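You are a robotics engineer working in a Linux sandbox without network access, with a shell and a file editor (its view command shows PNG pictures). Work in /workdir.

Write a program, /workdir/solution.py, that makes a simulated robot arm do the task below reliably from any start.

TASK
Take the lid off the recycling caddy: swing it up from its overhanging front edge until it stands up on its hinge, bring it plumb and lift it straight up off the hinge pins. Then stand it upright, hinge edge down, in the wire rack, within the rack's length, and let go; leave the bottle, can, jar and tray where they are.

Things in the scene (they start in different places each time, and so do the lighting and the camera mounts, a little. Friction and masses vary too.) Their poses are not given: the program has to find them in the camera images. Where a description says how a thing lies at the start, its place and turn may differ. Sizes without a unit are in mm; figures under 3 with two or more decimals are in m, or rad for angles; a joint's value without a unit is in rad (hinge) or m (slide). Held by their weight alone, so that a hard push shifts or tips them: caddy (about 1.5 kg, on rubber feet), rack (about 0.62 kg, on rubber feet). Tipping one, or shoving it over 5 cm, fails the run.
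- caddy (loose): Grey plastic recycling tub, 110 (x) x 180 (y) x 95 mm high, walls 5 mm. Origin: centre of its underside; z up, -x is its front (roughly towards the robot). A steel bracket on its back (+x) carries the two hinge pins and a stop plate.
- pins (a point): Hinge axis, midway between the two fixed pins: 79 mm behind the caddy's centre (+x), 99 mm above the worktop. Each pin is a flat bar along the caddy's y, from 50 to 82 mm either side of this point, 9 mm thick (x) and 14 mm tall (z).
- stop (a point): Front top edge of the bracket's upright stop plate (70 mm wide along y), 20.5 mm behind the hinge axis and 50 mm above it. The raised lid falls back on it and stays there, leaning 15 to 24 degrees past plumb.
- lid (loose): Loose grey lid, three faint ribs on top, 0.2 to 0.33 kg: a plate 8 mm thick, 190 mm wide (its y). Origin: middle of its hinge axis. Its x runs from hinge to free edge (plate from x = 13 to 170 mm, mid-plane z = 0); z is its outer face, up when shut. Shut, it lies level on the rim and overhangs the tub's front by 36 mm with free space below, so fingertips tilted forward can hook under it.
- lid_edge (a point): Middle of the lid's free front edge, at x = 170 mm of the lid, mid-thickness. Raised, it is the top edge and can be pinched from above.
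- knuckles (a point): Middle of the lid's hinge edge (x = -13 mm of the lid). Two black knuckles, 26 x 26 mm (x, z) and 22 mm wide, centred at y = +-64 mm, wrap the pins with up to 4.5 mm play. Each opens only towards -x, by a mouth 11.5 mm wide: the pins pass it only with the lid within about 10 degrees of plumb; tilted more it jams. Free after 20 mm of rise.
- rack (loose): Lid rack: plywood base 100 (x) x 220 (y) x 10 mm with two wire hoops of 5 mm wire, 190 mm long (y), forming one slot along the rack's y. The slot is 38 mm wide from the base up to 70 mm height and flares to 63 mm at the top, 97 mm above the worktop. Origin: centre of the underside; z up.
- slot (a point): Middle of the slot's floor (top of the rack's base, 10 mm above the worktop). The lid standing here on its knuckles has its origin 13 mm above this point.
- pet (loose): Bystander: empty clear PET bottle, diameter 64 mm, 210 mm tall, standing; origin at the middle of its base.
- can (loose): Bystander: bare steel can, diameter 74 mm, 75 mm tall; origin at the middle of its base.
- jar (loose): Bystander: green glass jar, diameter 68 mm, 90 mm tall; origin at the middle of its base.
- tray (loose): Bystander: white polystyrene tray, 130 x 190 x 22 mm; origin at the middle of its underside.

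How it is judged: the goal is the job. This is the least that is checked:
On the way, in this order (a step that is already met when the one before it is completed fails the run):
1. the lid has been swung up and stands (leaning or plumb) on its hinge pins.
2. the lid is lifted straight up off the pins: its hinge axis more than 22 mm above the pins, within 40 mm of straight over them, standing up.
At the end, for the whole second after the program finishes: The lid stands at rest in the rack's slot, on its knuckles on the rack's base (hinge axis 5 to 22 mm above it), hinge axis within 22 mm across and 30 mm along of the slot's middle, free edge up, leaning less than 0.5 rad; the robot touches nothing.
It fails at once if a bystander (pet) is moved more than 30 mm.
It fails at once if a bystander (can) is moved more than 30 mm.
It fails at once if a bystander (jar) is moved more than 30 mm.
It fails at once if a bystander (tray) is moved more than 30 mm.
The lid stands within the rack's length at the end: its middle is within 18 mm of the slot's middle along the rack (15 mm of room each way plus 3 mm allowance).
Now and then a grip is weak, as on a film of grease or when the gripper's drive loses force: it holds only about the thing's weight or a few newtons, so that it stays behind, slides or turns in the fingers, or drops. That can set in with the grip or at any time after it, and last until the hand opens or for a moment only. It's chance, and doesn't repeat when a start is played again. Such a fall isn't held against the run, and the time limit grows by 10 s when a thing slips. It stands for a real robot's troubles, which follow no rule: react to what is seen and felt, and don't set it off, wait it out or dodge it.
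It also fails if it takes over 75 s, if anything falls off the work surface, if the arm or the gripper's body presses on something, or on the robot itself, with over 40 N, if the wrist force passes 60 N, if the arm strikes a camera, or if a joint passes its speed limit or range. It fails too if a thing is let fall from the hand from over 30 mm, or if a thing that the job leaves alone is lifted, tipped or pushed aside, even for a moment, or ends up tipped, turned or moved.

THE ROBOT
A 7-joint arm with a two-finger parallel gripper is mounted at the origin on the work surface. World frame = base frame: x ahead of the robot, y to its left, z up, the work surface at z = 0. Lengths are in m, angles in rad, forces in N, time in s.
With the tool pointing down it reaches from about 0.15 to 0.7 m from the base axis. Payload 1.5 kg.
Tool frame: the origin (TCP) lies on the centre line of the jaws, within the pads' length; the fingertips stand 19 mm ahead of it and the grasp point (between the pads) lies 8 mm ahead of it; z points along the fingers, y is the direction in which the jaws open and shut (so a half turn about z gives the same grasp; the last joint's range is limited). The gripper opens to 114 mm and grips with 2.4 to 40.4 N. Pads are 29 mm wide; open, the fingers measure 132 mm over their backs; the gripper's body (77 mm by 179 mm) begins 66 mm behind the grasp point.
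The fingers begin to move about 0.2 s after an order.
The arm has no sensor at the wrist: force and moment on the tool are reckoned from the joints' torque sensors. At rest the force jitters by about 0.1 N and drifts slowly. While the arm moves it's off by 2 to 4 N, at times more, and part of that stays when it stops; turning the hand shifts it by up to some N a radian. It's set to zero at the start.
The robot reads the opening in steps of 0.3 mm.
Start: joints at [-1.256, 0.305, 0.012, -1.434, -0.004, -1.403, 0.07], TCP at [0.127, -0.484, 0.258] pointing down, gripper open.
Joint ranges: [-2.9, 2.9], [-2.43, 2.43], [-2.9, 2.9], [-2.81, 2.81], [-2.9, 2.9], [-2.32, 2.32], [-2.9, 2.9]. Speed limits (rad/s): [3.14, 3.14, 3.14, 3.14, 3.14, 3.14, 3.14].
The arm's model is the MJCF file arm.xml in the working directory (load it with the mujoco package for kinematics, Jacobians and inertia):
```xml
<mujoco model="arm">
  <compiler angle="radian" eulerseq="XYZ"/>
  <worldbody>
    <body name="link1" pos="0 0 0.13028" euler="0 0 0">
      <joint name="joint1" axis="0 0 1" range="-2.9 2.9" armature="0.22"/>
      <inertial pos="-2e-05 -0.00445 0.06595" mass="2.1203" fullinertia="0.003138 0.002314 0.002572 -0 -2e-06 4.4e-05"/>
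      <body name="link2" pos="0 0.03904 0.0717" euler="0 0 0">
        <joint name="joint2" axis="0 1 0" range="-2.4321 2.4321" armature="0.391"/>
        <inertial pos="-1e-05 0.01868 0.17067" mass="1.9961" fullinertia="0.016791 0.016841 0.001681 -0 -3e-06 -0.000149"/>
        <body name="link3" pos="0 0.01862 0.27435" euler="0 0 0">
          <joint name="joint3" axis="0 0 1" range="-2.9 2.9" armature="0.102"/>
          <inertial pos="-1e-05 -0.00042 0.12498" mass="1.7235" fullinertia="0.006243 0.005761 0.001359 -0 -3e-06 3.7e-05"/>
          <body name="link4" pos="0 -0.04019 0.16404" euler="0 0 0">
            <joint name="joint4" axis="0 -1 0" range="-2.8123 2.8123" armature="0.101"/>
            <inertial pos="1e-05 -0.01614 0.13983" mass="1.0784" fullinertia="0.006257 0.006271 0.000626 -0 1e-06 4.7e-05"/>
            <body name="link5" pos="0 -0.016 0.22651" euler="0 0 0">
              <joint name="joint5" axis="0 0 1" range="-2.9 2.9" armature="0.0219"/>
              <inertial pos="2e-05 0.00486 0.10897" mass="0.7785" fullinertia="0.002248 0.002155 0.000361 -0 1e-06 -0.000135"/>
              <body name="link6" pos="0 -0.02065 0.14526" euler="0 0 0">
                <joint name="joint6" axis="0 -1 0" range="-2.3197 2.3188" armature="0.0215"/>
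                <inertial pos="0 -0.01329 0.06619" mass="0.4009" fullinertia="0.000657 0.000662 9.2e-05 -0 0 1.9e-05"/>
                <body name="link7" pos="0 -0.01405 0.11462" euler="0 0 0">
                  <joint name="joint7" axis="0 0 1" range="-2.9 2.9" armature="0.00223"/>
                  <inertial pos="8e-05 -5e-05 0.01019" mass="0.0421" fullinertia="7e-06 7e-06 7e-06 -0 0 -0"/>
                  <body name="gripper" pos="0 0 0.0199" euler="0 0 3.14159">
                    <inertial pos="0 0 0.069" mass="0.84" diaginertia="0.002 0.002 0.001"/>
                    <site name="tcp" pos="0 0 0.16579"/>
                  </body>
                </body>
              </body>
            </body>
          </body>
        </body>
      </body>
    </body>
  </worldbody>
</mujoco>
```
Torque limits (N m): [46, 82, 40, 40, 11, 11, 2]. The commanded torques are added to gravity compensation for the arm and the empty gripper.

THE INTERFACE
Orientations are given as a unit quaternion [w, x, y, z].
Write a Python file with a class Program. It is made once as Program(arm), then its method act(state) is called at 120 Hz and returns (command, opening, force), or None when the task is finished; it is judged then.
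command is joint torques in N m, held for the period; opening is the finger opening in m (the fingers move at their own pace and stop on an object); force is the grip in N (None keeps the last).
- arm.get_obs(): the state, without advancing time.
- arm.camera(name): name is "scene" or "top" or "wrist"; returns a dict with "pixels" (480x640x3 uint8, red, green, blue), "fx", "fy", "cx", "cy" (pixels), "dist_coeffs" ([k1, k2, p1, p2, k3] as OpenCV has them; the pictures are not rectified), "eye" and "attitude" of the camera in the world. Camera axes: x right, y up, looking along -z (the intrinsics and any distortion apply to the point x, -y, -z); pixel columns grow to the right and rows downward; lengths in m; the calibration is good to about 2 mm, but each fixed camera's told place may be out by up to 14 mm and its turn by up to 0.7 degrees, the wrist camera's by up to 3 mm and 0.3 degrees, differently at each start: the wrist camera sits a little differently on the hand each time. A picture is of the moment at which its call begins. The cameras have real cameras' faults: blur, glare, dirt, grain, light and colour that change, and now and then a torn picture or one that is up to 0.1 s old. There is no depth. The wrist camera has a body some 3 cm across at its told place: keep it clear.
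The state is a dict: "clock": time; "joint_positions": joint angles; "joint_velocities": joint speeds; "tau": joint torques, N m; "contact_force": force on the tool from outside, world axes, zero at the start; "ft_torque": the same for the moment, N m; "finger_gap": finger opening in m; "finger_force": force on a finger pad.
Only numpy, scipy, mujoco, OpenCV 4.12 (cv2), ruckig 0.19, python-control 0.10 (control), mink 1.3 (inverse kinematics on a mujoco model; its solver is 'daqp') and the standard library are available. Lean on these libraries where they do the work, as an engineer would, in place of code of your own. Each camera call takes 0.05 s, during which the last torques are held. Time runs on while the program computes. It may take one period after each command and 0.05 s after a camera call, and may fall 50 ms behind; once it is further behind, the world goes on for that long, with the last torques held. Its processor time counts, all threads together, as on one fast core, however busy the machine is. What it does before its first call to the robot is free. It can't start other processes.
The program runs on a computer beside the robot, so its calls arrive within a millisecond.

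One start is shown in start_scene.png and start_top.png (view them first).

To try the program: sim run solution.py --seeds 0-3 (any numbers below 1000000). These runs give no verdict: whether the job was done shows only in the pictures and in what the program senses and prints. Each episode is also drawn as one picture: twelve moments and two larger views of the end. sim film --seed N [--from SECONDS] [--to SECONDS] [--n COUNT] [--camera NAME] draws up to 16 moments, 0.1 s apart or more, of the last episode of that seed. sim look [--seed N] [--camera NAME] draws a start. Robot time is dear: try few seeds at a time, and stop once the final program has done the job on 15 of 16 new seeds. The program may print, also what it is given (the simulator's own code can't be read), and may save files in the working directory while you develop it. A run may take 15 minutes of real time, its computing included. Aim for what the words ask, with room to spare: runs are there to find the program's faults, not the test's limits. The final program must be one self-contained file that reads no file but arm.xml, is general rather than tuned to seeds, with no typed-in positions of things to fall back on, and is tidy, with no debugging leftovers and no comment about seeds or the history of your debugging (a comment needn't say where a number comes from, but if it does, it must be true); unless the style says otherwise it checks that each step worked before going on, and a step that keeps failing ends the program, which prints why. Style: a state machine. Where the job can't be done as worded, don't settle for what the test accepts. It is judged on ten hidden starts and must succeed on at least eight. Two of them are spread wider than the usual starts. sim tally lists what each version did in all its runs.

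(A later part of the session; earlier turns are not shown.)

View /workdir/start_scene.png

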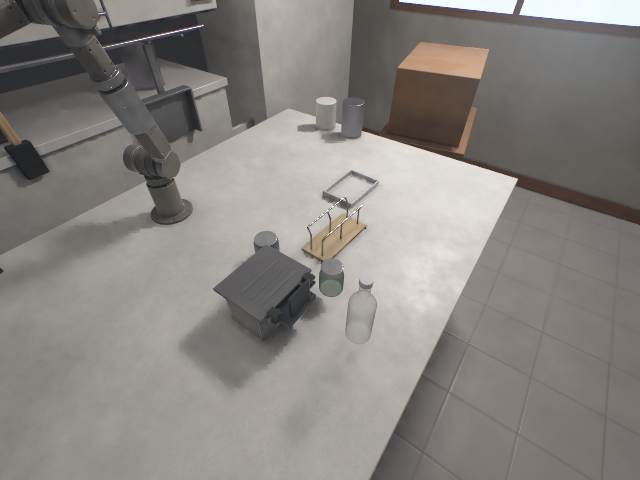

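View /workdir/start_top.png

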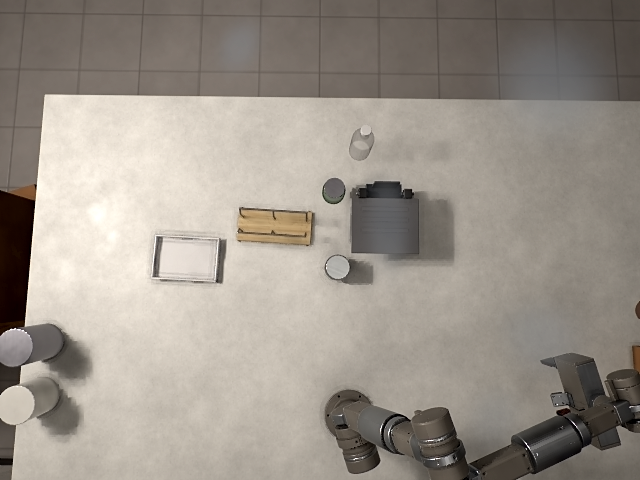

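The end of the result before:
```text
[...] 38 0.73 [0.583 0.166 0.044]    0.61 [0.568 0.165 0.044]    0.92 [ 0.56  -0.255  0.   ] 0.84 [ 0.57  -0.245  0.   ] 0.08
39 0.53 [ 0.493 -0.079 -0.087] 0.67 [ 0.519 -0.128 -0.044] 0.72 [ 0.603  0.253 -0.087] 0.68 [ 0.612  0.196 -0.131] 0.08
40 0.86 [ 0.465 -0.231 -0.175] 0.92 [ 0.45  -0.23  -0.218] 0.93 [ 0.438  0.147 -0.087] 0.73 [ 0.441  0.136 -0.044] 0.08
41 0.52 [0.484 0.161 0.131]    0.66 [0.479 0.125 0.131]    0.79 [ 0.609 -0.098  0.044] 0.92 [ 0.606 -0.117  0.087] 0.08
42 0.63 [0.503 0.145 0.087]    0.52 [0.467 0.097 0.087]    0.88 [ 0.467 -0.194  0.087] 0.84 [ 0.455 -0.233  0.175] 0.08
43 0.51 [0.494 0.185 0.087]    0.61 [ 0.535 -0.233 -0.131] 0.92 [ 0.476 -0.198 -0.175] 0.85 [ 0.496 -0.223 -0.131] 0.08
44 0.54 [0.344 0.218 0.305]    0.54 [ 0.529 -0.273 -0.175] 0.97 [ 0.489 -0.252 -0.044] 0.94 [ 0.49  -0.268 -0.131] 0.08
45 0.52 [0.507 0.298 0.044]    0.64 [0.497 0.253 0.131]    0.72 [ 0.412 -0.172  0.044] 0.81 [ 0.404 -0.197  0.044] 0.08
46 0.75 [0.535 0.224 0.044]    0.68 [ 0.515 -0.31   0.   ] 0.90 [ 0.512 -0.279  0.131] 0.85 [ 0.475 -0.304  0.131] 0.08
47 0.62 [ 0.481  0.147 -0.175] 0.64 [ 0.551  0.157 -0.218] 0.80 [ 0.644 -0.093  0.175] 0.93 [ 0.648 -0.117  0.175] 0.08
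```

```bash
cd /workdir; rm probe0.py probe1.py; python - <<'E'
s=open('solution.py').read()
s=s.replace("[0, 0, 0.01, 0, 0.003, 0, 0]","[0, 0, 0.01, 0, 0.008, 0, 0]")
s=s.replace("def swing_pose(hinge, spin, share)","def swing_pose(hinge, grasp, share)")
s=s.replace("    return Pose(*hinge.point(ahead, 0.0, PIN_HEIGHT + up), hinge.yaw, tilt, 0.0, spin), gap","    point = hinge.point(ahead, 0.0, PIN_HEIGHT + up)\n    return Pose(*point, hinge.yaw, tilt, grasp.roll * share ** 2, grasp.spin), gap")
s=s.replace("swing_pose(self.hinge, spin,","swing_pose(self.hinge, self.grasp,")
open('solution.py','w').write(s)
E
sed -i 's/swing_pose(h,g.spin,/swing_pose(h,g,/g' dev/kin.py; python dev/kin.py | awk '{print}' | sort -k1.150 | cut -c1-175 | head -60
cat > dev/tail.py <<'E'

# ======== development logging ========
import pickle, time as _time
_Base = Program
class _Arm:
    def __init__(s, arm, prog): s.arm, s.prog = arm, prog
    def camera(s, name):
        r = s.arm.camera(name); p = s.prog
        p.shots.append((name, p.state.name, p.robot.sensed, r)); return r
class Program(_Base):
    def __init__(s, arm):
        s.shots, s.log = [], []; s.real = arm
        super().__init__(_Arm(arm, s))
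    def enter(s, state):
        if s.log: print('%.2f -> %s' % (s.robot.clock, state.name))
        super().enter(state)
    def act(s, st):
        r = super().act(st); R = s.robot
        s.log.append((st, R.q.copy(), s.state.name, R.force.copy(), R.opening, None if r is None else r[0]))
        if r is None:
            for c in ('wrist', 'scene'): s.shots.append((c, 'END', st, s.real.camera(c)))
            name = 'dev/run_%d.pkl' % (_time.time() * 10); print(name)
            t = lambda x: x and tuple(x)
            pickle.dump((s.log, s.shots, t(s.hinge), t(s.slot), t(s.grasp)), open(name, 'wb'))
        return r
E
cat > dev/go.sh <<'E'
cd /workdir; cat solution.py dev/tail.py > trial.py; sim run trial.py --seeds $1
E
cat > dev/show.py <<'E'
import sys;sys.path.insert(0,'.')
from solution import *
import pickle,glob
import matplotlib;matplotlib.use('Agg');import matplotlib.pyplot as P
f=sys.argv[1] if len(sys.argv)>1 else sorted(glob.glob('dev/run_*'))[-1]
log,shots,h,sl,g=pickle.load(open(f,'rb'))
im=[]
for c,s,st,r in shots:
    if c=='top':continue
    i=r['pixels'][...,::-1].copy();cv2.putText(i,'%s %.1f'%(s,st['clock']),(5,470),0,.7,(0,255,255),2);im.append(i)
while len(im)%4:im.append(im[0]*0)
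cv2.imwrite('/tmp/m.png',cv2.resize(np.vstack([np.hstack(im[i:i+4]) for i in range(0,len(im),4)]),None,fx=.75,fy=.75,interpolation=cv2.INTER_AREA))
K=Kinematics();t=np.array([l[0]['clock'] for l in log]);G=lambda k:np.array([l[0][k] for l in log])
pa=np.array([K.hand_frame(l[0]['joint_positions'])[0] for l in log]);pd=np.array([K.hand_frame(l[1])[0] for l in log])
f,ax=P.subplots(5,1,figsize=(18,13),sharex=True)
ax[0].plot(t,1e3*(np.array([l[1] for l in log])-G('joint_positions')));ax[0].legend(list('1234567'));ax[1].plot(t,1e3*(pa-pd));ax[2].plot(t,[l[3] for l in log]);ax[3].plot(t,pa[:,2],t,G('finger_gap'));ax[4].plot(t,G('finger_force'))
for i in range(1,len(log)):
    if log[i][2]!=log[i-1][2]:
        for a in ax:a.axvline(t[i],c='k',lw=.5)
        ax[3].text(t[i],.05,log[i][2],rotation=90)
for a in ax:a.grid()
P.tight_layout();P.savefig('/tmp/p.png')
E
sh dev/go.sh 0 && python dev/show.py
```

```text
[ 0.44 -0.16 -0.29] [0.56 0.12 0.14] [1.57 0.  ] [-0.33 -0.19  0.06 -2.6  -0.04 -0.11  1.64] [1.15 0.54 0.06 2.6  0.04 1.56 1.76] 0.26 0.14s
[ 0.44 -0.23 -0.22] [ 0.66  0.07 -0.03] [1.57 0.  ] [-0.69 -0.04 -0.04 -2.4   0.9  -0.37  0.27] [1.14 0.77 0.23 2.4  0.9  1.76 1.89] 0.32 0.17s
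[ 0.44 -0.29  0.33] [ 0.54  0.14 -0.22] [1.57 0.  ] [-1.24  0.33  0.14 -1.94  0.72 -0.93 -0.34] [1.32 0.49 0.14 1.94 0.72 1.56 2.61] 0.25 0.15s
[ 0.45  0.18 -0.21] [ 0.39 -0.22 -0.14] [-1.57  0.  ] [ 1.11  0.11 -0.07 -2.4  -1.   -0.69  0.49] [1.2  0.28 0.07 2.4  1.   1.45 2.41] 0.25 0.15s
[ 0.45 -0.09  0.12] [ 0.56  0.23 -0.08] [1.57 0.  ] [-0.49 -0.11 -0.1  -2.46  0.91 -0.48  0.11] [1.14 0.61 0.28 2.46 0.91 1.64 2.15] 0.31 0.17s
[ 0.45 -0.27 -0.34] [0.59 0.2  0.3 ] [1.57 0.  ] [-0.7  -0.01 -0.01 -2.38  0.83 -0.29  0.45] [1.14 0.65 0.19 2.38 0.83 1.65 1.83] 0.33 0.16s
[ 0.46  0.15 -0.24] [ 0.5  -0.29 -0.19] [-1.57  0.  ] [ 1.06  0.09 -0.06 -2.42 -1.01 -0.69  0.5 ] [1.18 0.54 0.06 2.42 1.01 1.58 2.41] 0.25 0.15s
[ 0.46 -0.07  0.26] [ 0.56  0.19 -0.24] [1.57 0.  ] [-0.61 -0.04 -0.03 -2.4   0.94 -0.59 -0.08] [1.15 0.57 0.15 2.4  0.94 1.61 2.25] 0.26 0.15s
[ 0.46 -0.13  0.05] [0.48 0.36 0.3 ] [1.57 0.  ] [-0.58 -0.06 -0.06 -2.42  0.93 -0.47  0.1 ] [1.14 0.59 0.24 2.42 0.93 1.62 2.02] 0.29 0.17s
[ 0.46 -0.31 -0.08] [0.46 0.36 0.2 ] [1.57 0.  ] [-1.1   0.16  0.11 -2.18  0.89 -0.6  -0.05] [1.15 0.55 0.11 2.18 0.89 1.59 2.17] 0.25 0.15s
[ 0.47  0.18 -0.35] [ 0.59 -0.31 -0.25] [-1.57  0.  ] [ 1.16  0.21 -0.14 -2.26 -0.9  -0.76  0.51] [1.23 0.79 0.14 2.26 0.9  1.77 2.54] 0.25 0.16s
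[ 0.47  0.32 -0.31] [ 0.48 -0.17 -0.01] [-1.57  0.  ] [ 1.39  0.45 -0.24 -1.93 -0.7  -0.85  0.4 ] [1.42 0.48 0.24 1.93 0.7  1.52 2.7 ] 0.25 0.15s
[ 0.49  0.34 -0.09] [ 0.39 -0.24  0.3 ] [-1.57  0.  ] [ 1.39  0.4  -0.3  -2.02 -0.79 -0.66  0.26] [1.39 0.55 0.3  2.02 0.79 1.56 2.49] 0.25 0.15s
[ 0.49 -0.26 -0.1 ] [ 0.46  0.34 -0.21] [1.57 0.  ] [-0.9   0.1   0.08 -2.25  0.92 -0.49  0.08] [1.15 0.55 0.08 2.25 0.92 1.6  2.51] 0.25 0.16s
[ 0.5  -0.24 -0.29] [ 0.62  0.29 -0.18] [1.57 0.  ] [-0.6   0.04  0.06 -2.34  0.68 -0.22  0.7 ] [1.13 0.82 0.13 2.34 0.68 1.78 2.29] 0.30 0.15s
[ 0.51  0.06 -0.34] [ 0.61 -0.33  0.07] [-1.57  0.  ] [ 0.74  0.09 -0.07 -2.42 -1.11 -0.57  0.39] [1.17 0.83 0.09 2.42 1.11 1.78 2.27] 0.25 0.16s
[ 0.51 -0.12  0.27] [ 0.43  0.07 -0.15] [1.57 0.  ] [-0.76  0.11  0.07 -2.24  0.91 -0.62 -0.11] [1.17 0.37 0.07 2.24 0.91 1.47 2.18] 0.25 0.15s
[ 0.52  0.3  -0.19] [ 0.47 -0.17  0.03] [-1.57  0.  ] [ 1.29  0.41 -0.3  -2.01 -0.78 -0.67  0.26] [1.29 0.56 0.3  2.01 0.78 1.57 2.49] 0.25 0.16s
[ 0.53 -0.12  0.23] [ 0.54  0.19 -0.17] [1.57 0.  ] [-0.7   0.12  0.08 -2.23  0.92 -0.55 -0.01] [1.15 0.52 0.08 2.23 0.92 1.58 2.18] 0.25 0.16s
[ 0.53 -0.36 -0.13] [0.42 0.32 0.22] [1.57 0.  ] [-1.06  0.28  0.21 -2.02  0.76 -0.51  0.21] [1.16 0.66 0.21 2.02 0.76 1.64 2.13] 0.25 0.15s
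[ 0.54 -0.12  0.17] [ 0.56  0.27 -0.29] [1.57 0.  ] [-0.63  0.11  0.09 -2.23  0.91 -0.48  0.09] [1.14 0.68 0.09 2.23 0.91 1.69 2.4 ] 0.25 0.16s
[ 0.54 -0.32 -0.02] [0.64 0.28 0.29] [1.57 0.  ] [-1.02  0.28  0.2  -2.01  0.78 -0.56  0.13] [1.13 0.85 0.2  2.01 0.78 1.75 2.16] 0.32 0.14s
[ 0.55  0.23 -0.26] [ 0.59 -0.12 -0.22] [-1.57  0.  ] [ 1.17  0.39 -0.31 -2.05 -0.82 -0.62  0.24] [1.17 0.58 0.31 2.05 0.82 1.59 2.44] 0.25 0.16s
[ 0.55  0.33 -0.32] [ 0.62 -0.17  0.23] [-1.57  0.  ] [ 1.29  0.56 -0.29 -1.77 -0.63 -0.81  0.23] [1.32 0.71 0.29 1.77 0.64 1.71 2.64] 0.25 0.14s
[ 0.55  0.35 -0.  ] [ 0.49 -0.23  0.35] [-1.57  0.  ] [ 1.34  0.47 -0.44 -1.96 -0.69 -0.49 -0.02] [1.34 0.7  0.44 1.99 0.77 1.67 2.35] 0.25 0.16s
[ 0.55 -0.18  0.06] [0.4  0.34 0.13] [1.57 0.  ] [-0.72  0.15  0.13 -2.19  0.88 -0.45  0.18] [1.16 0.5  0.13 2.19 0.88 1.53 2.26] 0.25 0.16s
[ 0.56  0.28 -0.  ] [ 0.52 -0.29 -0.06] [-1.57  0.  ] [ 1.34  0.42 -0.54 -2.08 -0.72 -0.38 -0.06] [1.34 0.62 0.54 2.13 0.88 1.62 2.23] 0.25 0.16s
[ 0.57 -0.06 -0.24] [0.63 0.29 0.04] [-1.57  0.  ] [ 0.9   0.29 -0.81 -2.28 -0.19 -0.09 -0.98] [1.13 0.84 0.81 2.43 1.16 1.8  1.87] 0.97 0.18s
[ 0.58 -0.18 -0.32] [ 0.42  0.34 -0.24] [-1.57  0.  ] [ 0.11  0.19 -0.32 -2.27 -0.18 -0.09 -1.26] [1.16 0.56 0.32 2.34 0.42 1.57 1.72] 0.25 0.17s
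[ 0.59 -0.11  0.02] [0.52 0.06 0.34] [1.57 0.  ] [-0.45  0.12  0.17 -2.24  0.67 -0.25  0.66] [1.16 0.55 0.17 2.24 0.67 1.56 1.81] 0.25 0.14s
[ 0.59 -0.11  0.22] [ 0.51  0.36 -0.22] [1.57 0.  ] [-0.61  0.19  0.16 -2.14  0.84 -0.46  0.19] [1.14 0.69 0.16 2.14 0.84 1.7  2.49] 0.25 0.15s
[ 0.59 -0.27 -0.25] [0.46 0.27 0.28] [1.57 0.  ] [-0.67  0.21  0.22 -2.15  0.37 -0.2   1.02] [1.15 0.69 0.22 2.15 0.41 1.66 1.94] 0.25 0.16s
[ 0.6   0.35 -0.09] [ 0.53 -0.23  0.24] [-1.57  0.03] [ 1.24  0.56 -0.4  -1.81 -0.6  -0.56 -0.08] [1.24 0.84 0.4  1.83 0.68 1.76 2.36] 0.25 0.16s
[ 0.61  0.27 -0.23] [ 0.48 -0.33  0.04] [-1.57  0.  ] [ 1.16  0.53 -0.39 -1.85 -0.65 -0.59  0.02] [1.19 0.76 0.39 1.87 0.7  1.72 2.41] 0.25 0.16s
[ 0.62 -0.15  0.15] [0.5 0.2 0.2] [1.57 0.  ] [-0.66  0.24  0.2  -2.08  0.76 -0.43  0.31] [1.15 0.64 0.2  2.08 0.76 1.62 2.02] 0.25 0.14s
[ 0.63  0.1  -0.08] [ 0.38 -0.27 -0.29] [-1.57  0.  ] [ 1.    0.41 -0.65 -2.11 -0.3  -0.17 -0.76] [1.2  0.66 0.65 2.22 0.84 1.64 1.97] 0.30 0.17s
[ 0.63  0.21 -0.13] [ 0.51 -0.32  0.3 ] [-1.57  0.  ] [ 1.15  0.48 -0.55 -1.98 -0.57 -0.37 -0.24] [1.18 0.73 0.55 2.04 0.79 1.7  2.42] 0.25 0.17s
[ 0.64  0.23 -0.28] [ 0.48 -0.05 -0.02] [-1.57  0.  ] [ 1.08  0.53 -0.4  -1.85 -0.63 -0.56 -0.03] [1.17 0.79 0.4  1.87 0.7  1.74 2.38] 0.25 0.16s
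[ 0.65 -0.35  0.24] [0.49 0.35 0.33] [ 1.57 -0.28] [-0.98  0.57  0.25 -1.54  0.56 -0.79  0.18] [1.14 0.84 0.25 1.86 0.57 1.73 2.41] 0.25 0.16s
[ 0.66  0.22 -0.01] [ 0.64 -0.06  0.14] [-1.57  0.1 ] [ 1.03  0.5  -0.52 -1.93 -0.39 -0.28 -0.59] [1.15 0.84 0.52 2.02 0.7  1.76 2.06] 0.25 0.17s
[ 0.66 -0.07 -0.11] [0.49 0.35 0.04] [-1.57  0.  ] [ 0.11  0.27 -0.15 -2.14 -0.1  -0.13 -1.38] [1.14 0.73 0.15 2.19 0.2  1.69 1.69] 0.25 0.15s
[ 0.66 -0.3  -0.08] [0.5  0.3  0.13] [ 1.57 -0.35] [-0.81  0.39  0.27 -1.87  0.49 -0.4   0.65] [1.15 0.88 0.27 1.87 0.54 1.76 2.2 ] 0.25 0.16s
[ 0.67  0.3  -0.01] [ 0.43 -0.29  0.3 ] [-1.57  0.35] [ 1.07  0.57 -0.44 -1.79 -0.45 -0.4  -0.43] [1.19 0.85 0.44 1.85 0.63 1.84 2.53] 0.25 0.16s
[ 0.67 -0.23 -0.32] [0.58 0.22 0.23] [ 1.57 -0.35] [-0.19  0.35 -0.08 -2.01 -0.06 -0.18  1.69] [1.14 0.99 0.14 2.06 0.28 1.86 1.94] 0.25 0.17s
[ 0.69  0.29 -0.13] [ 0.44 -0.31  0.27] [-1.57  0.35] [ 1.02  0.62 -0.4  -1.69 -0.49 -0.51 -0.31] [1.19 0.88 0.4  1.74 0.6  1.87 2.51] 0.25 0.16s
[ 0.69 -0.3  -0.01] [0.61 0.23 0.11] [ 1.57 -0.35] [-0.79  0.44  0.26 -1.78  0.47 -0.45  0.63] [1.13 0.99 0.26 1.79 0.53 1.83 2.02] 0.25 0.15s
[ 0.7  -0.26  0.11] [ 0.57  0.16 -0.26] [ 1.57 -0.35] [-0.78  0.45  0.26 -1.76  0.53 -0.51  0.49] [1.15 0.9  0.26 1.76 0.57 1.83 2.29] 0.25 0.15s
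[0.44 0.32 0.34] [ 0.66 -0.08  0.33] [-1.57  0.  ] [ 1.04  0.07 -0.07 -2.45 -1.26 -0.36  0.21] [1.15 0.8  0.17 2.45 1.26 1.78 2.05] 0.33 0.15s
[0.57 0.18 0.26] [ 0.39 -0.26  0.2 ] [-1.57  0.  ] [ 0.91  0.21 -0.49 -2.28 -0.21 -0.08 -1.17] [1.2  0.54 0.49 2.38 0.63 1.56 2.36] 0.36 0.16s
[0.57 0.28 0.29] [ 0.51 -0.32  0.14] [-1.57  0.  ] [ 1.21  0.36 -0.59 -2.14 -0.25 -0.13 -0.92] [1.23 0.65 0.6  2.26 0.77 1.63 2.26] 0.28 0.18s
[0.58 0.19 0.3 ] [ 0.37 -0.27  0.08] [-1.57  0.  ] [ 0.69  0.19 -0.28 -2.26 -0.17 -0.09 -1.28] [1.2  0.57 0.28 2.32 0.37 1.58 2.27] 0.25 0.16s
[0.58 0.3  0.04] [ 0.45 -0.17  0.22] [-1.57  0.  ] [ 1.33  0.48 -0.59 -2.01 -0.54 -0.33 -0.29] [1.33 0.71 0.59 2.08 0.81 1.68 2.18] 0.25 0.17s
[0.58 0.3  0.35] [ 0.47 -0.09 -0.08] [-1.57  0.  ] [ 1.09  0.34 -0.48 -2.12 -0.23 -0.13 -1.02] [1.17 0.7  0.49 2.23 0.64 1.67 1.85] 0.25 0.17s
[0.59 0.05 0.15] [ 0.58 -0.24  0.08] [1.57 0.  ] [ 0.14  0.1   0.   -2.33  0.01 -0.1   1.56] [1.17 0.66 0.   2.34 0.02 1.64 1.64] 0.26 0.15s
[0.59 0.15 0.07] [ 0.46 -0.16  0.27] [-1.57  0.  ] [ 1.16  0.35 -0.73 -2.2  -0.23 -0.12 -0.89] [1.2  0.57 0.75 2.34 0.96 1.58 2.17] 0.61 0.16s
[0.61 0.11 0.05] [ 0.55 -0.35 -0.3 ] [-1.57  0.  ] [ 0.88  0.31 -0.56 -2.19 -0.22 -0.11 -1.02] [1.18 0.72 0.57 2.3  0.74 1.72 1.84] 0.29 0.17s
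[0.61 0.35 0.3 ] [ 0.59 -0.31 -0.18] [-1.57  0.21] [ 1.1   0.45 -0.45 -1.97 -0.28 -0.21 -0.86] [1.17 0.84 0.45 2.06 0.61 1.82 1.93] 0.25 0.16s
[0.63 0.1  0.25] [ 0.53 -0.13 -0.05] [1.57 0.  ] [ 0.09  0.19  0.11 -2.2   0.13 -0.14  1.38] [1.17 0.65 0.11 2.21 0.17 1.64 1.68] 0.25 0.16s
[0.63 0.22 0.3 ] [ 0.61 -0.03  0.25] [-1.57  0.  ] [ 0.63  0.29 -0.22 -2.12 -0.14 -0.13 -1.3 ] [1.15 0.75 0.22 2.18 0.29 1.71 1.87] 0.25 0.15s
[0.63 0.27 0.3 ] [ 0.4  -0.27  0.3 ] [-1.57  0.  ] [ 0.85  0.36 -0.34 -2.05 -0.2  -0.16 -1.12] [1.2  0.82 0.34 2.13 0.46 1.77 2.45] 0.25 0.16s
seed 0: ran (11.06 s)
  peaks (forces smoothed over 0.04 s; joint_speed as a share of its limit): {'wrist_N': 3.89, 'joint_speed': 0.72}
  printed:
      spot rack top 0.92 [ 0.564 -0.211  0.087]
      measure rack 0.56 0.9 [ 0.5644 -0.2083  0.1095]
    2.89 -> FIND_LID
      spot lid top 0.58 [ 0.562  0.056 -0.175]
      measure lid 0.32 0.625 [ 0.5731  0.0657 -0.1864]
      measure lid 0.31 0.5 [ 0.5721  0.0675 -0.212 ]
      measure lid 0.31 0.5 [ 0.572   0.068  -0.2059]
    7.19 -> FIND_LID
      spot lid scene 0.59 [ 0.621 -0.006 -0.393]
    Stopped in FIND_LID: the hand bumped into something at [ 0.607 -0.039  0.285]
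    dev/run_17992167786.pkl
seed 0 drawn, picture: /workdir/pics/film_3_0.png
1 run
```

View /tmp/m.png

View /tmp/p.png

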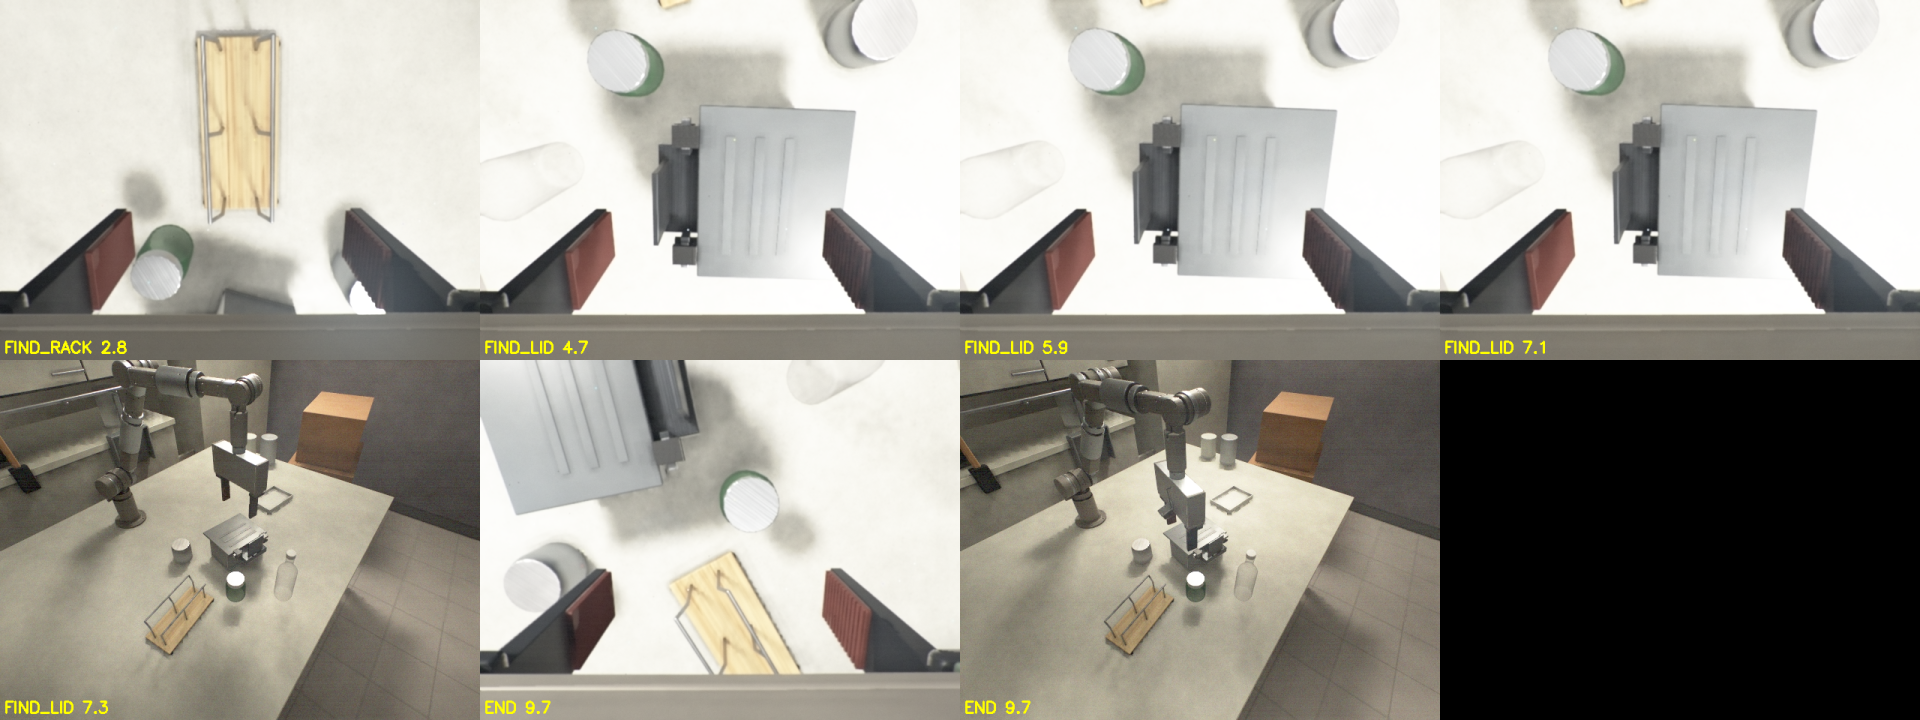

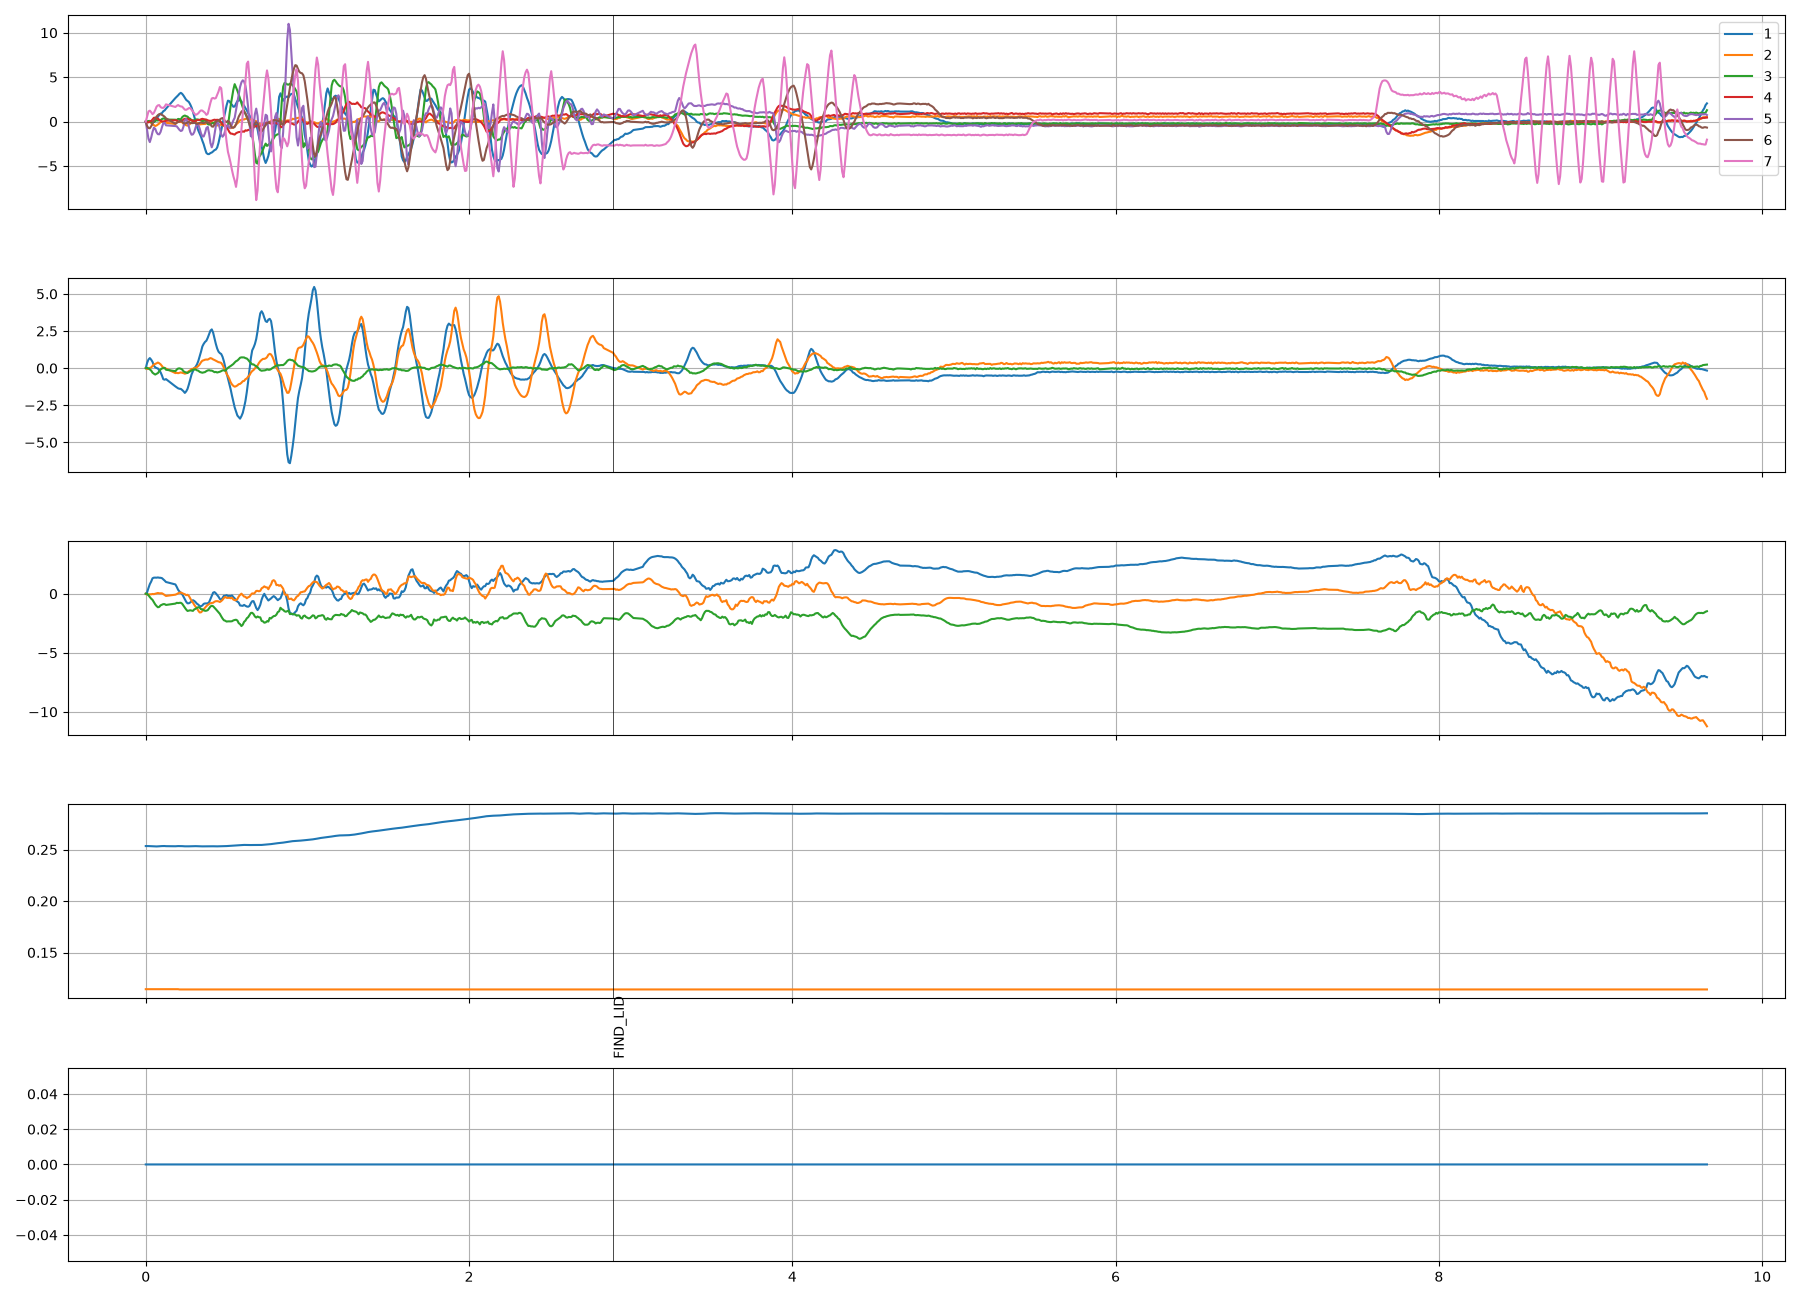

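```bash
cd /workdir; cat > /tmp/c.py <<'E'
import pickle,glob,numpy as np
import matplotlib;matplotlib.use('Agg');import matplotlib.pyplot as P
log=pickle.load(open(sorted(glob.glob('dev/run_*'))[-1],'rb'))[0][:-1]
t=np.array([l[0]['clock'] for l in log]);G=lambda k:np.array([l[0][k] for l in log]);qr=np.array([l[1] for l in log]);u=np.array([l[5] for l in log])
f,ax=P.subplots(4,2,figsize=(18,12))
for r,j in enumerate((0,2,5,6)):
    ax[r,0].plot(t,np.gradient(qr[:,j],t),t,G('joint_velocities')[:,j]);ax[r,1].plot(t,u[:,j])
P.tight_layout();P.savefig('/tmp/p.png')
E
python /tmp/c.py
```

View /tmp/p.png

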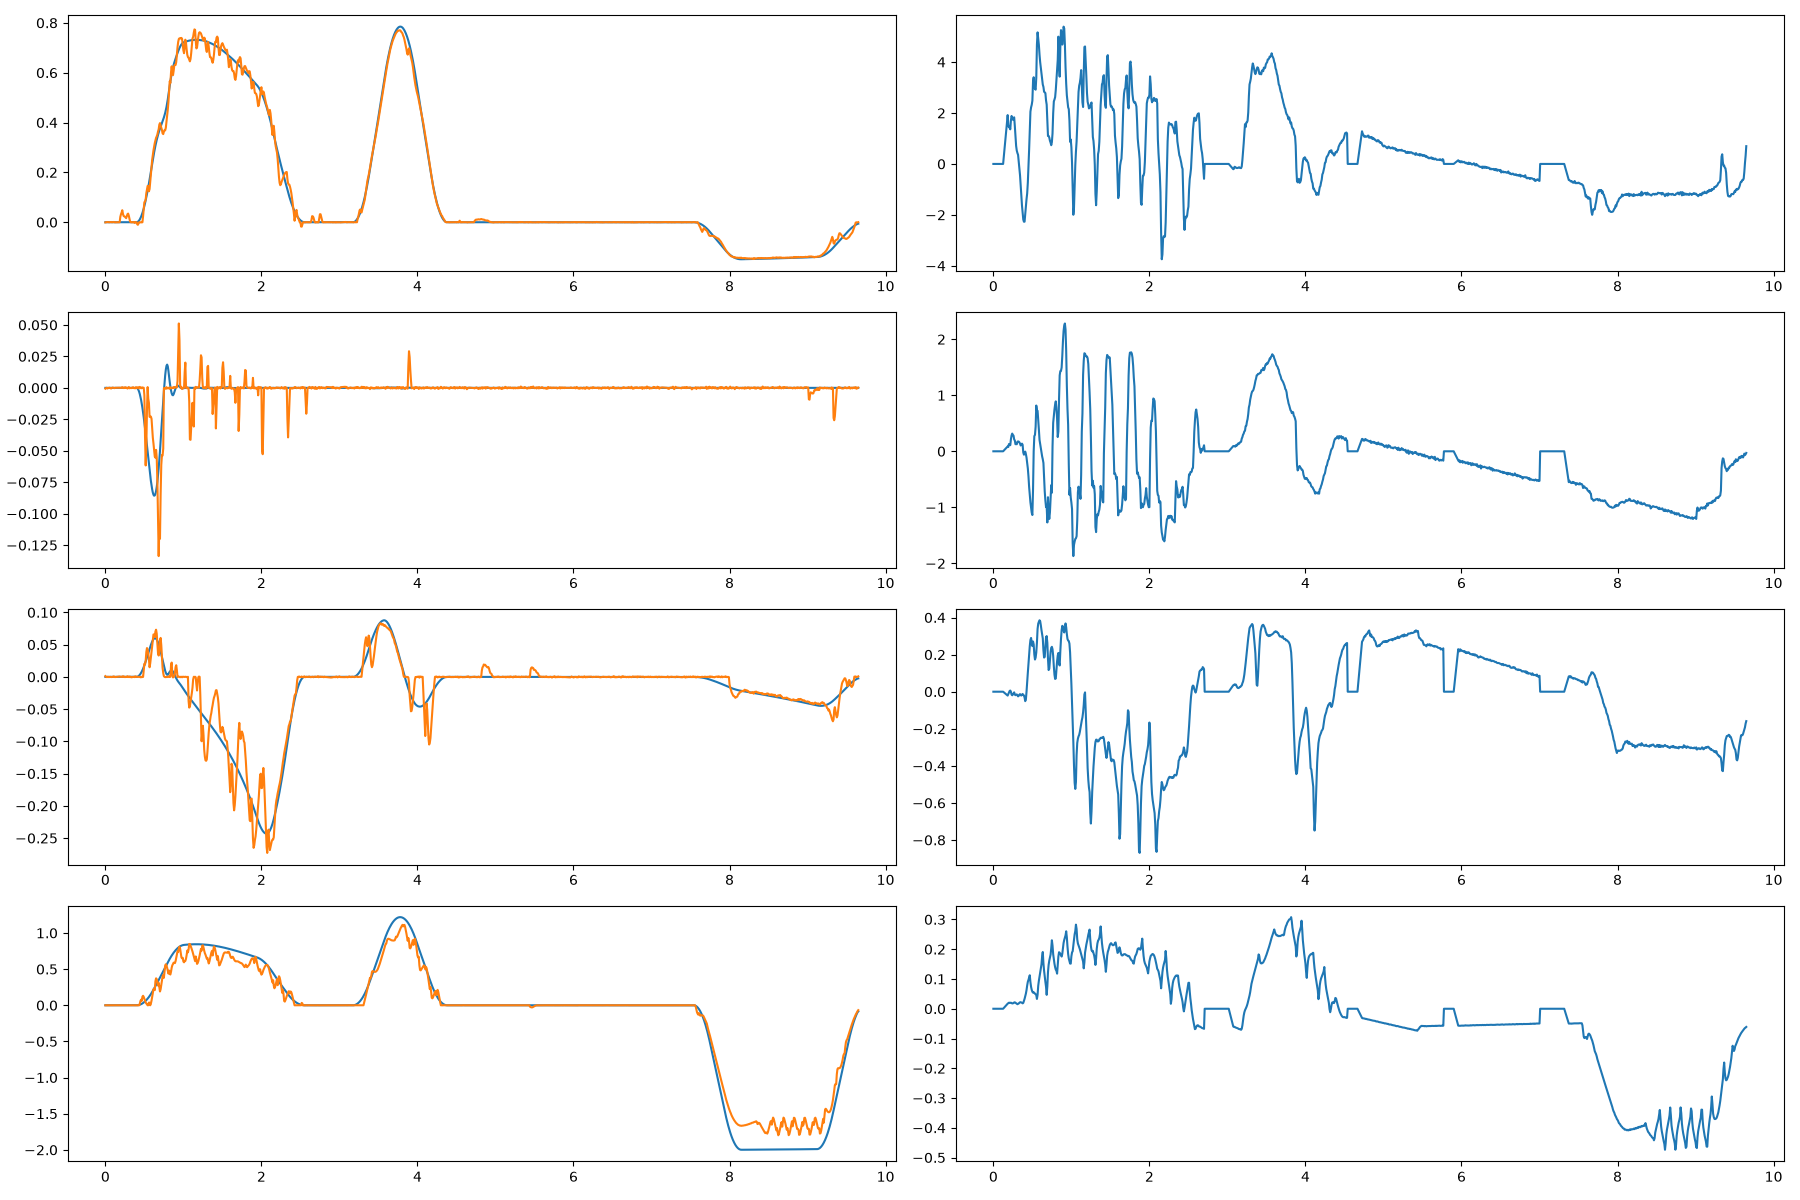

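```bash
cd /workdir; cat > /tmp/c.py <<'E'
import pickle,glob,numpy as np
import matplotlib;matplotlib.use('Agg');import matplotlib.pyplot as P
log=pickle.load(open(sorted(glob.glob('dev/run_*'))[-1],'rb'))[0][:-1]
t=np.array([l[0]['clock'] for l in log]);G=lambda k:np.array([l[0][k] for l in log]);qr=np.array([l[1] for l in log]);u=np.array([l[5] for l in log])
q=G('joint_positions');v=G('joint_velocities')
iv=np.vstack([np.zeros(7),np.cumsum((v[1:]+v[:-1])/2*np.diff(t)[:,None],0)])
f,ax=P.subplots(7,1,figsize=(18,14))
for j in range(7):
    d=q[:,j]-q[0,j];k=np.polyfit(iv[:,j],d,1)[0] if j in(0,6) else 1;print(j,np.polyfit(iv[:,j],d,1))
    ax[j].plot(t,1e3*(d-k*iv[:,j]));ax[j].grid()
P.tight_layout();P.savefig('/tmp/p.png')
E
python /tmp/c.py
```

View /tmp/p.png

```text
0 [ 1.01502985 -0.00251087]
1 [1.01417055e+00 2.73102442e-04]
2 [ 0.93550964 -0.00153763]
3 [1.02620258e+00 1.64515794e-05]
4 [1.09517257e+00 8.80326964e-04]
5 [ 1.09922438 -0.00182453]
6 [ 1.19293166e+00 -5.94947218e-04]
```

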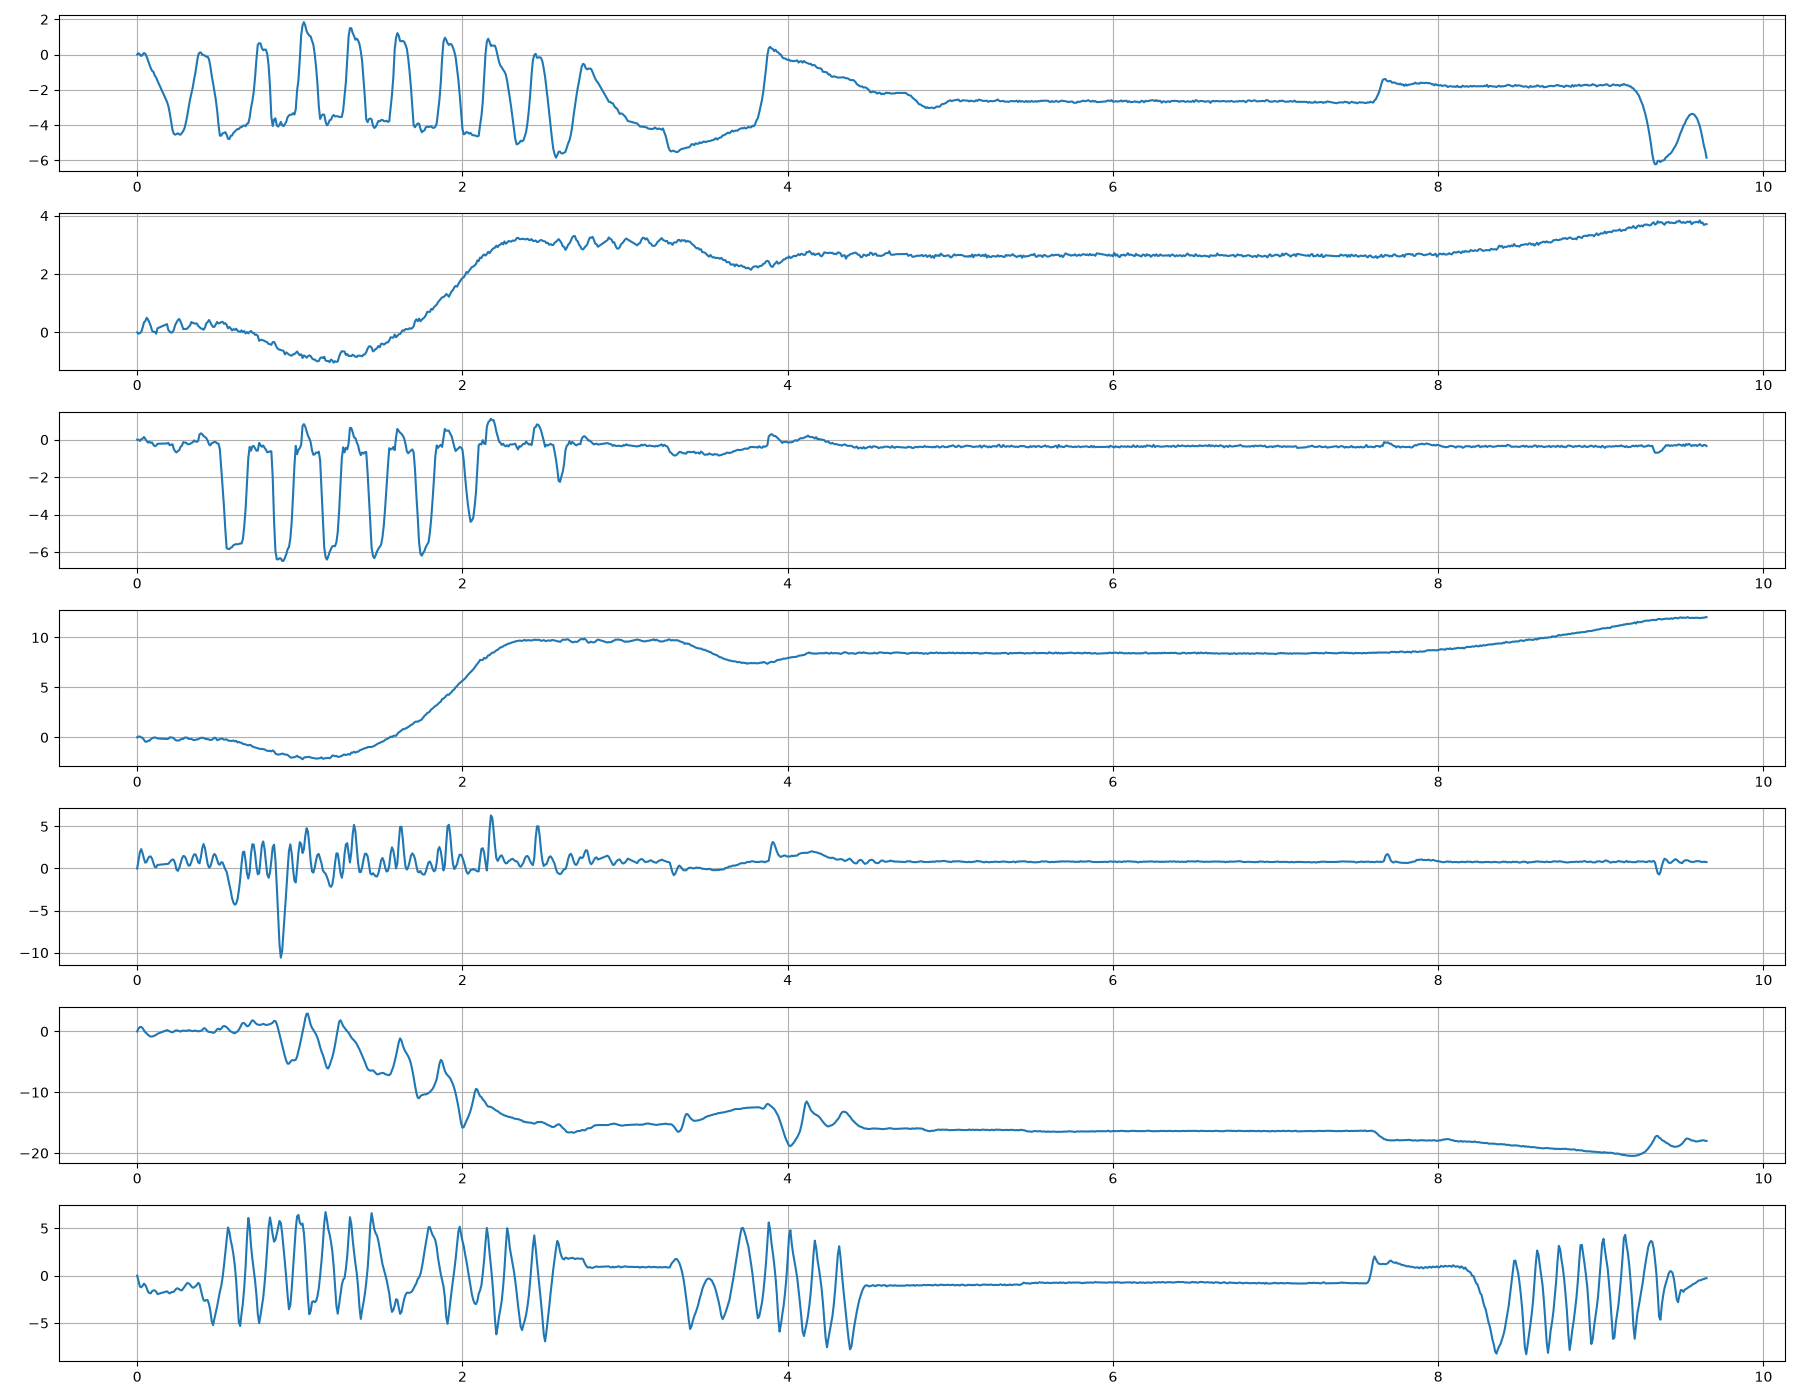

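```bash
cd /workdir; python - <<'E'
s=open('solution.py').read()
s=s.replace("""            spring = self.STIFFNESS * (self.q - self.sensed["joint_positions"])
""","""            spring = self.STIFFNESS * (self.q - self.motor_q)
""")
s=s.replace("""self.DAMPING * (self.velocity - self.sensed["joint_velocities"])""","self.DAMPING * (self.velocity - self.motor_velocity)")
s=s.replace("""        self.sensed = state
        self.force += 0.12 * (state["contact_force"] - self.force)
        if self.q is None:
            self.q = np.array(state["joint_positions"])
            position, axes = self.hand_frame()
            self.pose = Pose(*position, np.arctan2(axes[1, 0], axes[0, 0]), 0.0, 0.0, 0.0)
""","""        self.sensed = state
        if self.q is None:
            self.q, self.motor_q = np.array([state["joint_positions"]] * 2)
            position, axes = self.hand_frame()
            self.pose = Pose(*position, np.arctan2(axes[1, 0], axes[0, 0]), 0.0, 0.0, 0.0)
        # The angles include the gears' backlash, and a stiff servo on them rattles.
        # It acts on the integrated motor speeds instead, drawn slowly towards the angles.
        velocity = self.SPEED_SCALE * state["joint_velocities"]
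        self.motor_q += PERIOD * (velocity + self.motor_velocity) / 2
        self.motor_q += PERIOD * self.BLEND * (state["joint_positions"] - self.motor_q)
        self.motor_velocity = velocity
        self.force += 0.12 * (state["contact_force"] - self.force)
        self.slow_force += 0.02 * (self.force - self.slow_force)
""")
s=s.replace("""    MAX_TORQUE =""","""    SPEED_SCALE = np.array([1.015, 1.014, 1.02, 1.025, 1.095, 1.10, 1.19])  # true / reported
    BLEND = 5.0
    INTEGRAL_RATE = 3.0
    MAX_TORQUE =""")
s=s.replace("4.0 * PERIOD * spring","self.INTEGRAL_RATE * PERIOD * spring")
s=s.replace("self.sensed = self.pose = self.q = None","self.sensed = self.pose = self.q = self.motor_q = None\n        self.motor_velocity = np.zeros(7)")
s=s.replace("        self.force = np.zeros(3)                # the contact force, smoothed\n","        self.force, self.slow_force = np.zeros((2, 3))      # contact force, smoothed two ways\n")
s=s.replace("start, calm, arrived = self.clock, self.force.copy(), True","start, arrived = self.clock, True").replace("np.linalg.norm(self.force - calm) > BUMP_FORCE","np.linalg.norm(self.force - self.slow_force) > BUMP_FORCE")
s=s.replace("9.0, 6.0, 15.0","9.0, 6.0, 10.0")
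s=s.replace("[0, 0, 0.01, 0, 0.008, 0, 0]","[0, 0, 0.01, 0, 0.005, 0, 0]")
open('solution.py','w').write(s)
E
cat > dev/servo.py <<'E'
import sys,re;sys.path.insert(0,'.')
from solution import *
np.set_printoptions(precision=1,suppress=True,linewidth=170)
x=open('arm.xml').read();B=[.0045,.004,.006,.005,.008,.008,.01];F=[1,4.2,1.1,1.5,.35,.33,.07];V=[1.2,2,1,2,.85,.9,.19]
def mk(fs):
    def r(m):
        j=int(m.group(1))-1
        return f'<joint name="joint{j+1}" axis="{m.group(2)}" armature="{m.group(3)}" frictionloss="{F[j]*fs}" damping="{V[j]*fs}" solreffriction="0.003 1" solimpfriction="0.99 0.999 0.001"/><joint axis="{m.group(2)}" range="{-B[j]/2} {B[j]/2}" armature="0.0003" damping="0.02" solreflimit="0.006 0.6"/>'
    m=mujoco.MjModel.from_xml_string(re.sub(r'<joint name="joint(\d)" axis="([^"]*)" range="[^"]*" armature="([^"]*)"/>',r,x));m.opt.timestep=1/960;m.opt.integrator=3;return m
g=mujoco.MjModel.from_xml_path('arm.xml');gd=mujoco.MjData(g)
def run(fs=1,serr=0,**kw):
    m=mk(fs);d=mujoco.MjData(m);d.qpos[::2]=[-1.256, 0.305, 0.012, -1.434, -0.004, -1.403, 0.07];R=Robot(None)
    for k,v in kw.items():setattr(R,k,v)
    h=Place(.6,.15,-.2);G=Grasp(-np.pi/2,0);seg=[0];E=[[] for i in range(7)]
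    def prog():
        for i,f in enumerate([lambda:R.move(view_pose(h.moved(-.09),np.pi/2)),lambda:R.move(view_pose(h.moved(-.09),-np.pi/2)),lambda:R.move(swing_pose(h,G,0)[0]),lambda:R.follow(lambda s:swing_pose(h,G,s)[0],.12),lambda:R.move(G.pose(h,.099),.06),lambda:R.move(G.pose(h,.133),.03),lambda:R.move(G.pose(Place(.5,-.2,.1),.14),.3)]):
            seg[0]=i;yield from f();yield from R.wait(.3)
    p=prog();rng=np.random.default_rng(0);J=[]
    while 1:
        q=d.qpos[::2]+d.qpos[1::2]
        R.sense(dict(clock=d.time,joint_positions=q+rng.normal(0,3e-5,7),joint_velocities=d.qvel[::2]/Robot.SPEED_SCALE**(1+serr),contact_force=np.zeros(3)))
        try:next(p)
        except StopIteration:break
        u=R.command()[0];E[seg[0]].append(np.linalg.norm(R.hand_frame()[0]-R.kinematics.hand_frame(R.q)[0])*1e3);J.append(d.qvel[1::2].copy())
        for i in range(8):
            gd.qpos[:]=d.qpos[::2]+d.qpos[1::2];mujoco.mj_forward(g,gd);d.qfrc_applied[::2]=u+gd.qfrc_bias;mujoco.mj_step(m,d)
    print(fs,serr,kw,'max',np.array([max(e) for e in E]),'end',np.array([e[-1] for e in E]),'rattle',np.std(J,0)*1e3)
for b in (120,10,5,2.5):
    run(BLEND=b)
for b in (8,5):
  for fs,se in((.7,-.3),(1.3,.3)):run(fs,se,BLEND=b)
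E
python dev/servo.py
```

```text
1 0 {'BLEND': 120} max [4.8 3.4 6.4 5.3 3.  2.7 3.6] end [0.6 1.5 1.4 2.  2.5 1.4 1. ] rattle [42.2  7.7 35.1 10.   9.  47.1 49.5]
1 0 {'BLEND': 10} max [5.4 3.2 3.7 3.9 3.5 3.  4.7] end [0.9 1.1 1.3 1.5 0.4 1.7 2.5] rattle [25.6  7.7 20.1 10.   7.2 23.8 22.1]
1 0 {'BLEND': 5} max [5.1 2.8 4.8 3.4 2.3 2.5 5.6] end [1.  1.1 1.8 0.6 1.1 2.1 2.9] rattle [20.   7.7 17.6 10.   7.8 20.6 15.1]
1 0 {'BLEND': 2.5} max [4.6 2.7 2.9 3.5 2.3 2.4 3.3] end [0.9 1.3 1.3 0.4 0.5 2.1 1. ] rattle [15.4  7.7 14.8 10.   6.3 17.7 11.3]
0.7 -0.3 {'BLEND': 8} max [5.8 2.8 2.5 2.9 3.1 2.8 2.6] end [1.2 0.9 1.1 0.5 0.7 2.6 1.5] rattle [21.2  8.3 16.7 10.5  7.2 21.4 17.7]
1.3 0.3 {'BLEND': 8} max [4.7 3.2 3.6 4.2 2.9 2.6 3.5] end [1.  0.9 0.7 0.6 0.4 1.  1.3] rattle [22.4  6.1 14.9 14.4  7.3 22.3 17.4]
0.7 -0.3 {'BLEND': 5} max [5.4 2.7 3.6 3.3 2.3 2.5 3.4] end [0.8 1.1 1.4 0.5 1.  0.7 1.6] rattle [17.7  8.3 15.9 10.5  7.  19.8 13.8]
1.3 0.3 {'BLEND': 5} max [4.7 3.  3.5 3.5 2.9 2.  4.6] end [0.6 1.2 0.8 1.3 0.6 0.7 1.4] rattle [19.1  6.1 15.9 14.4  7.2 21.3 13.1]
```

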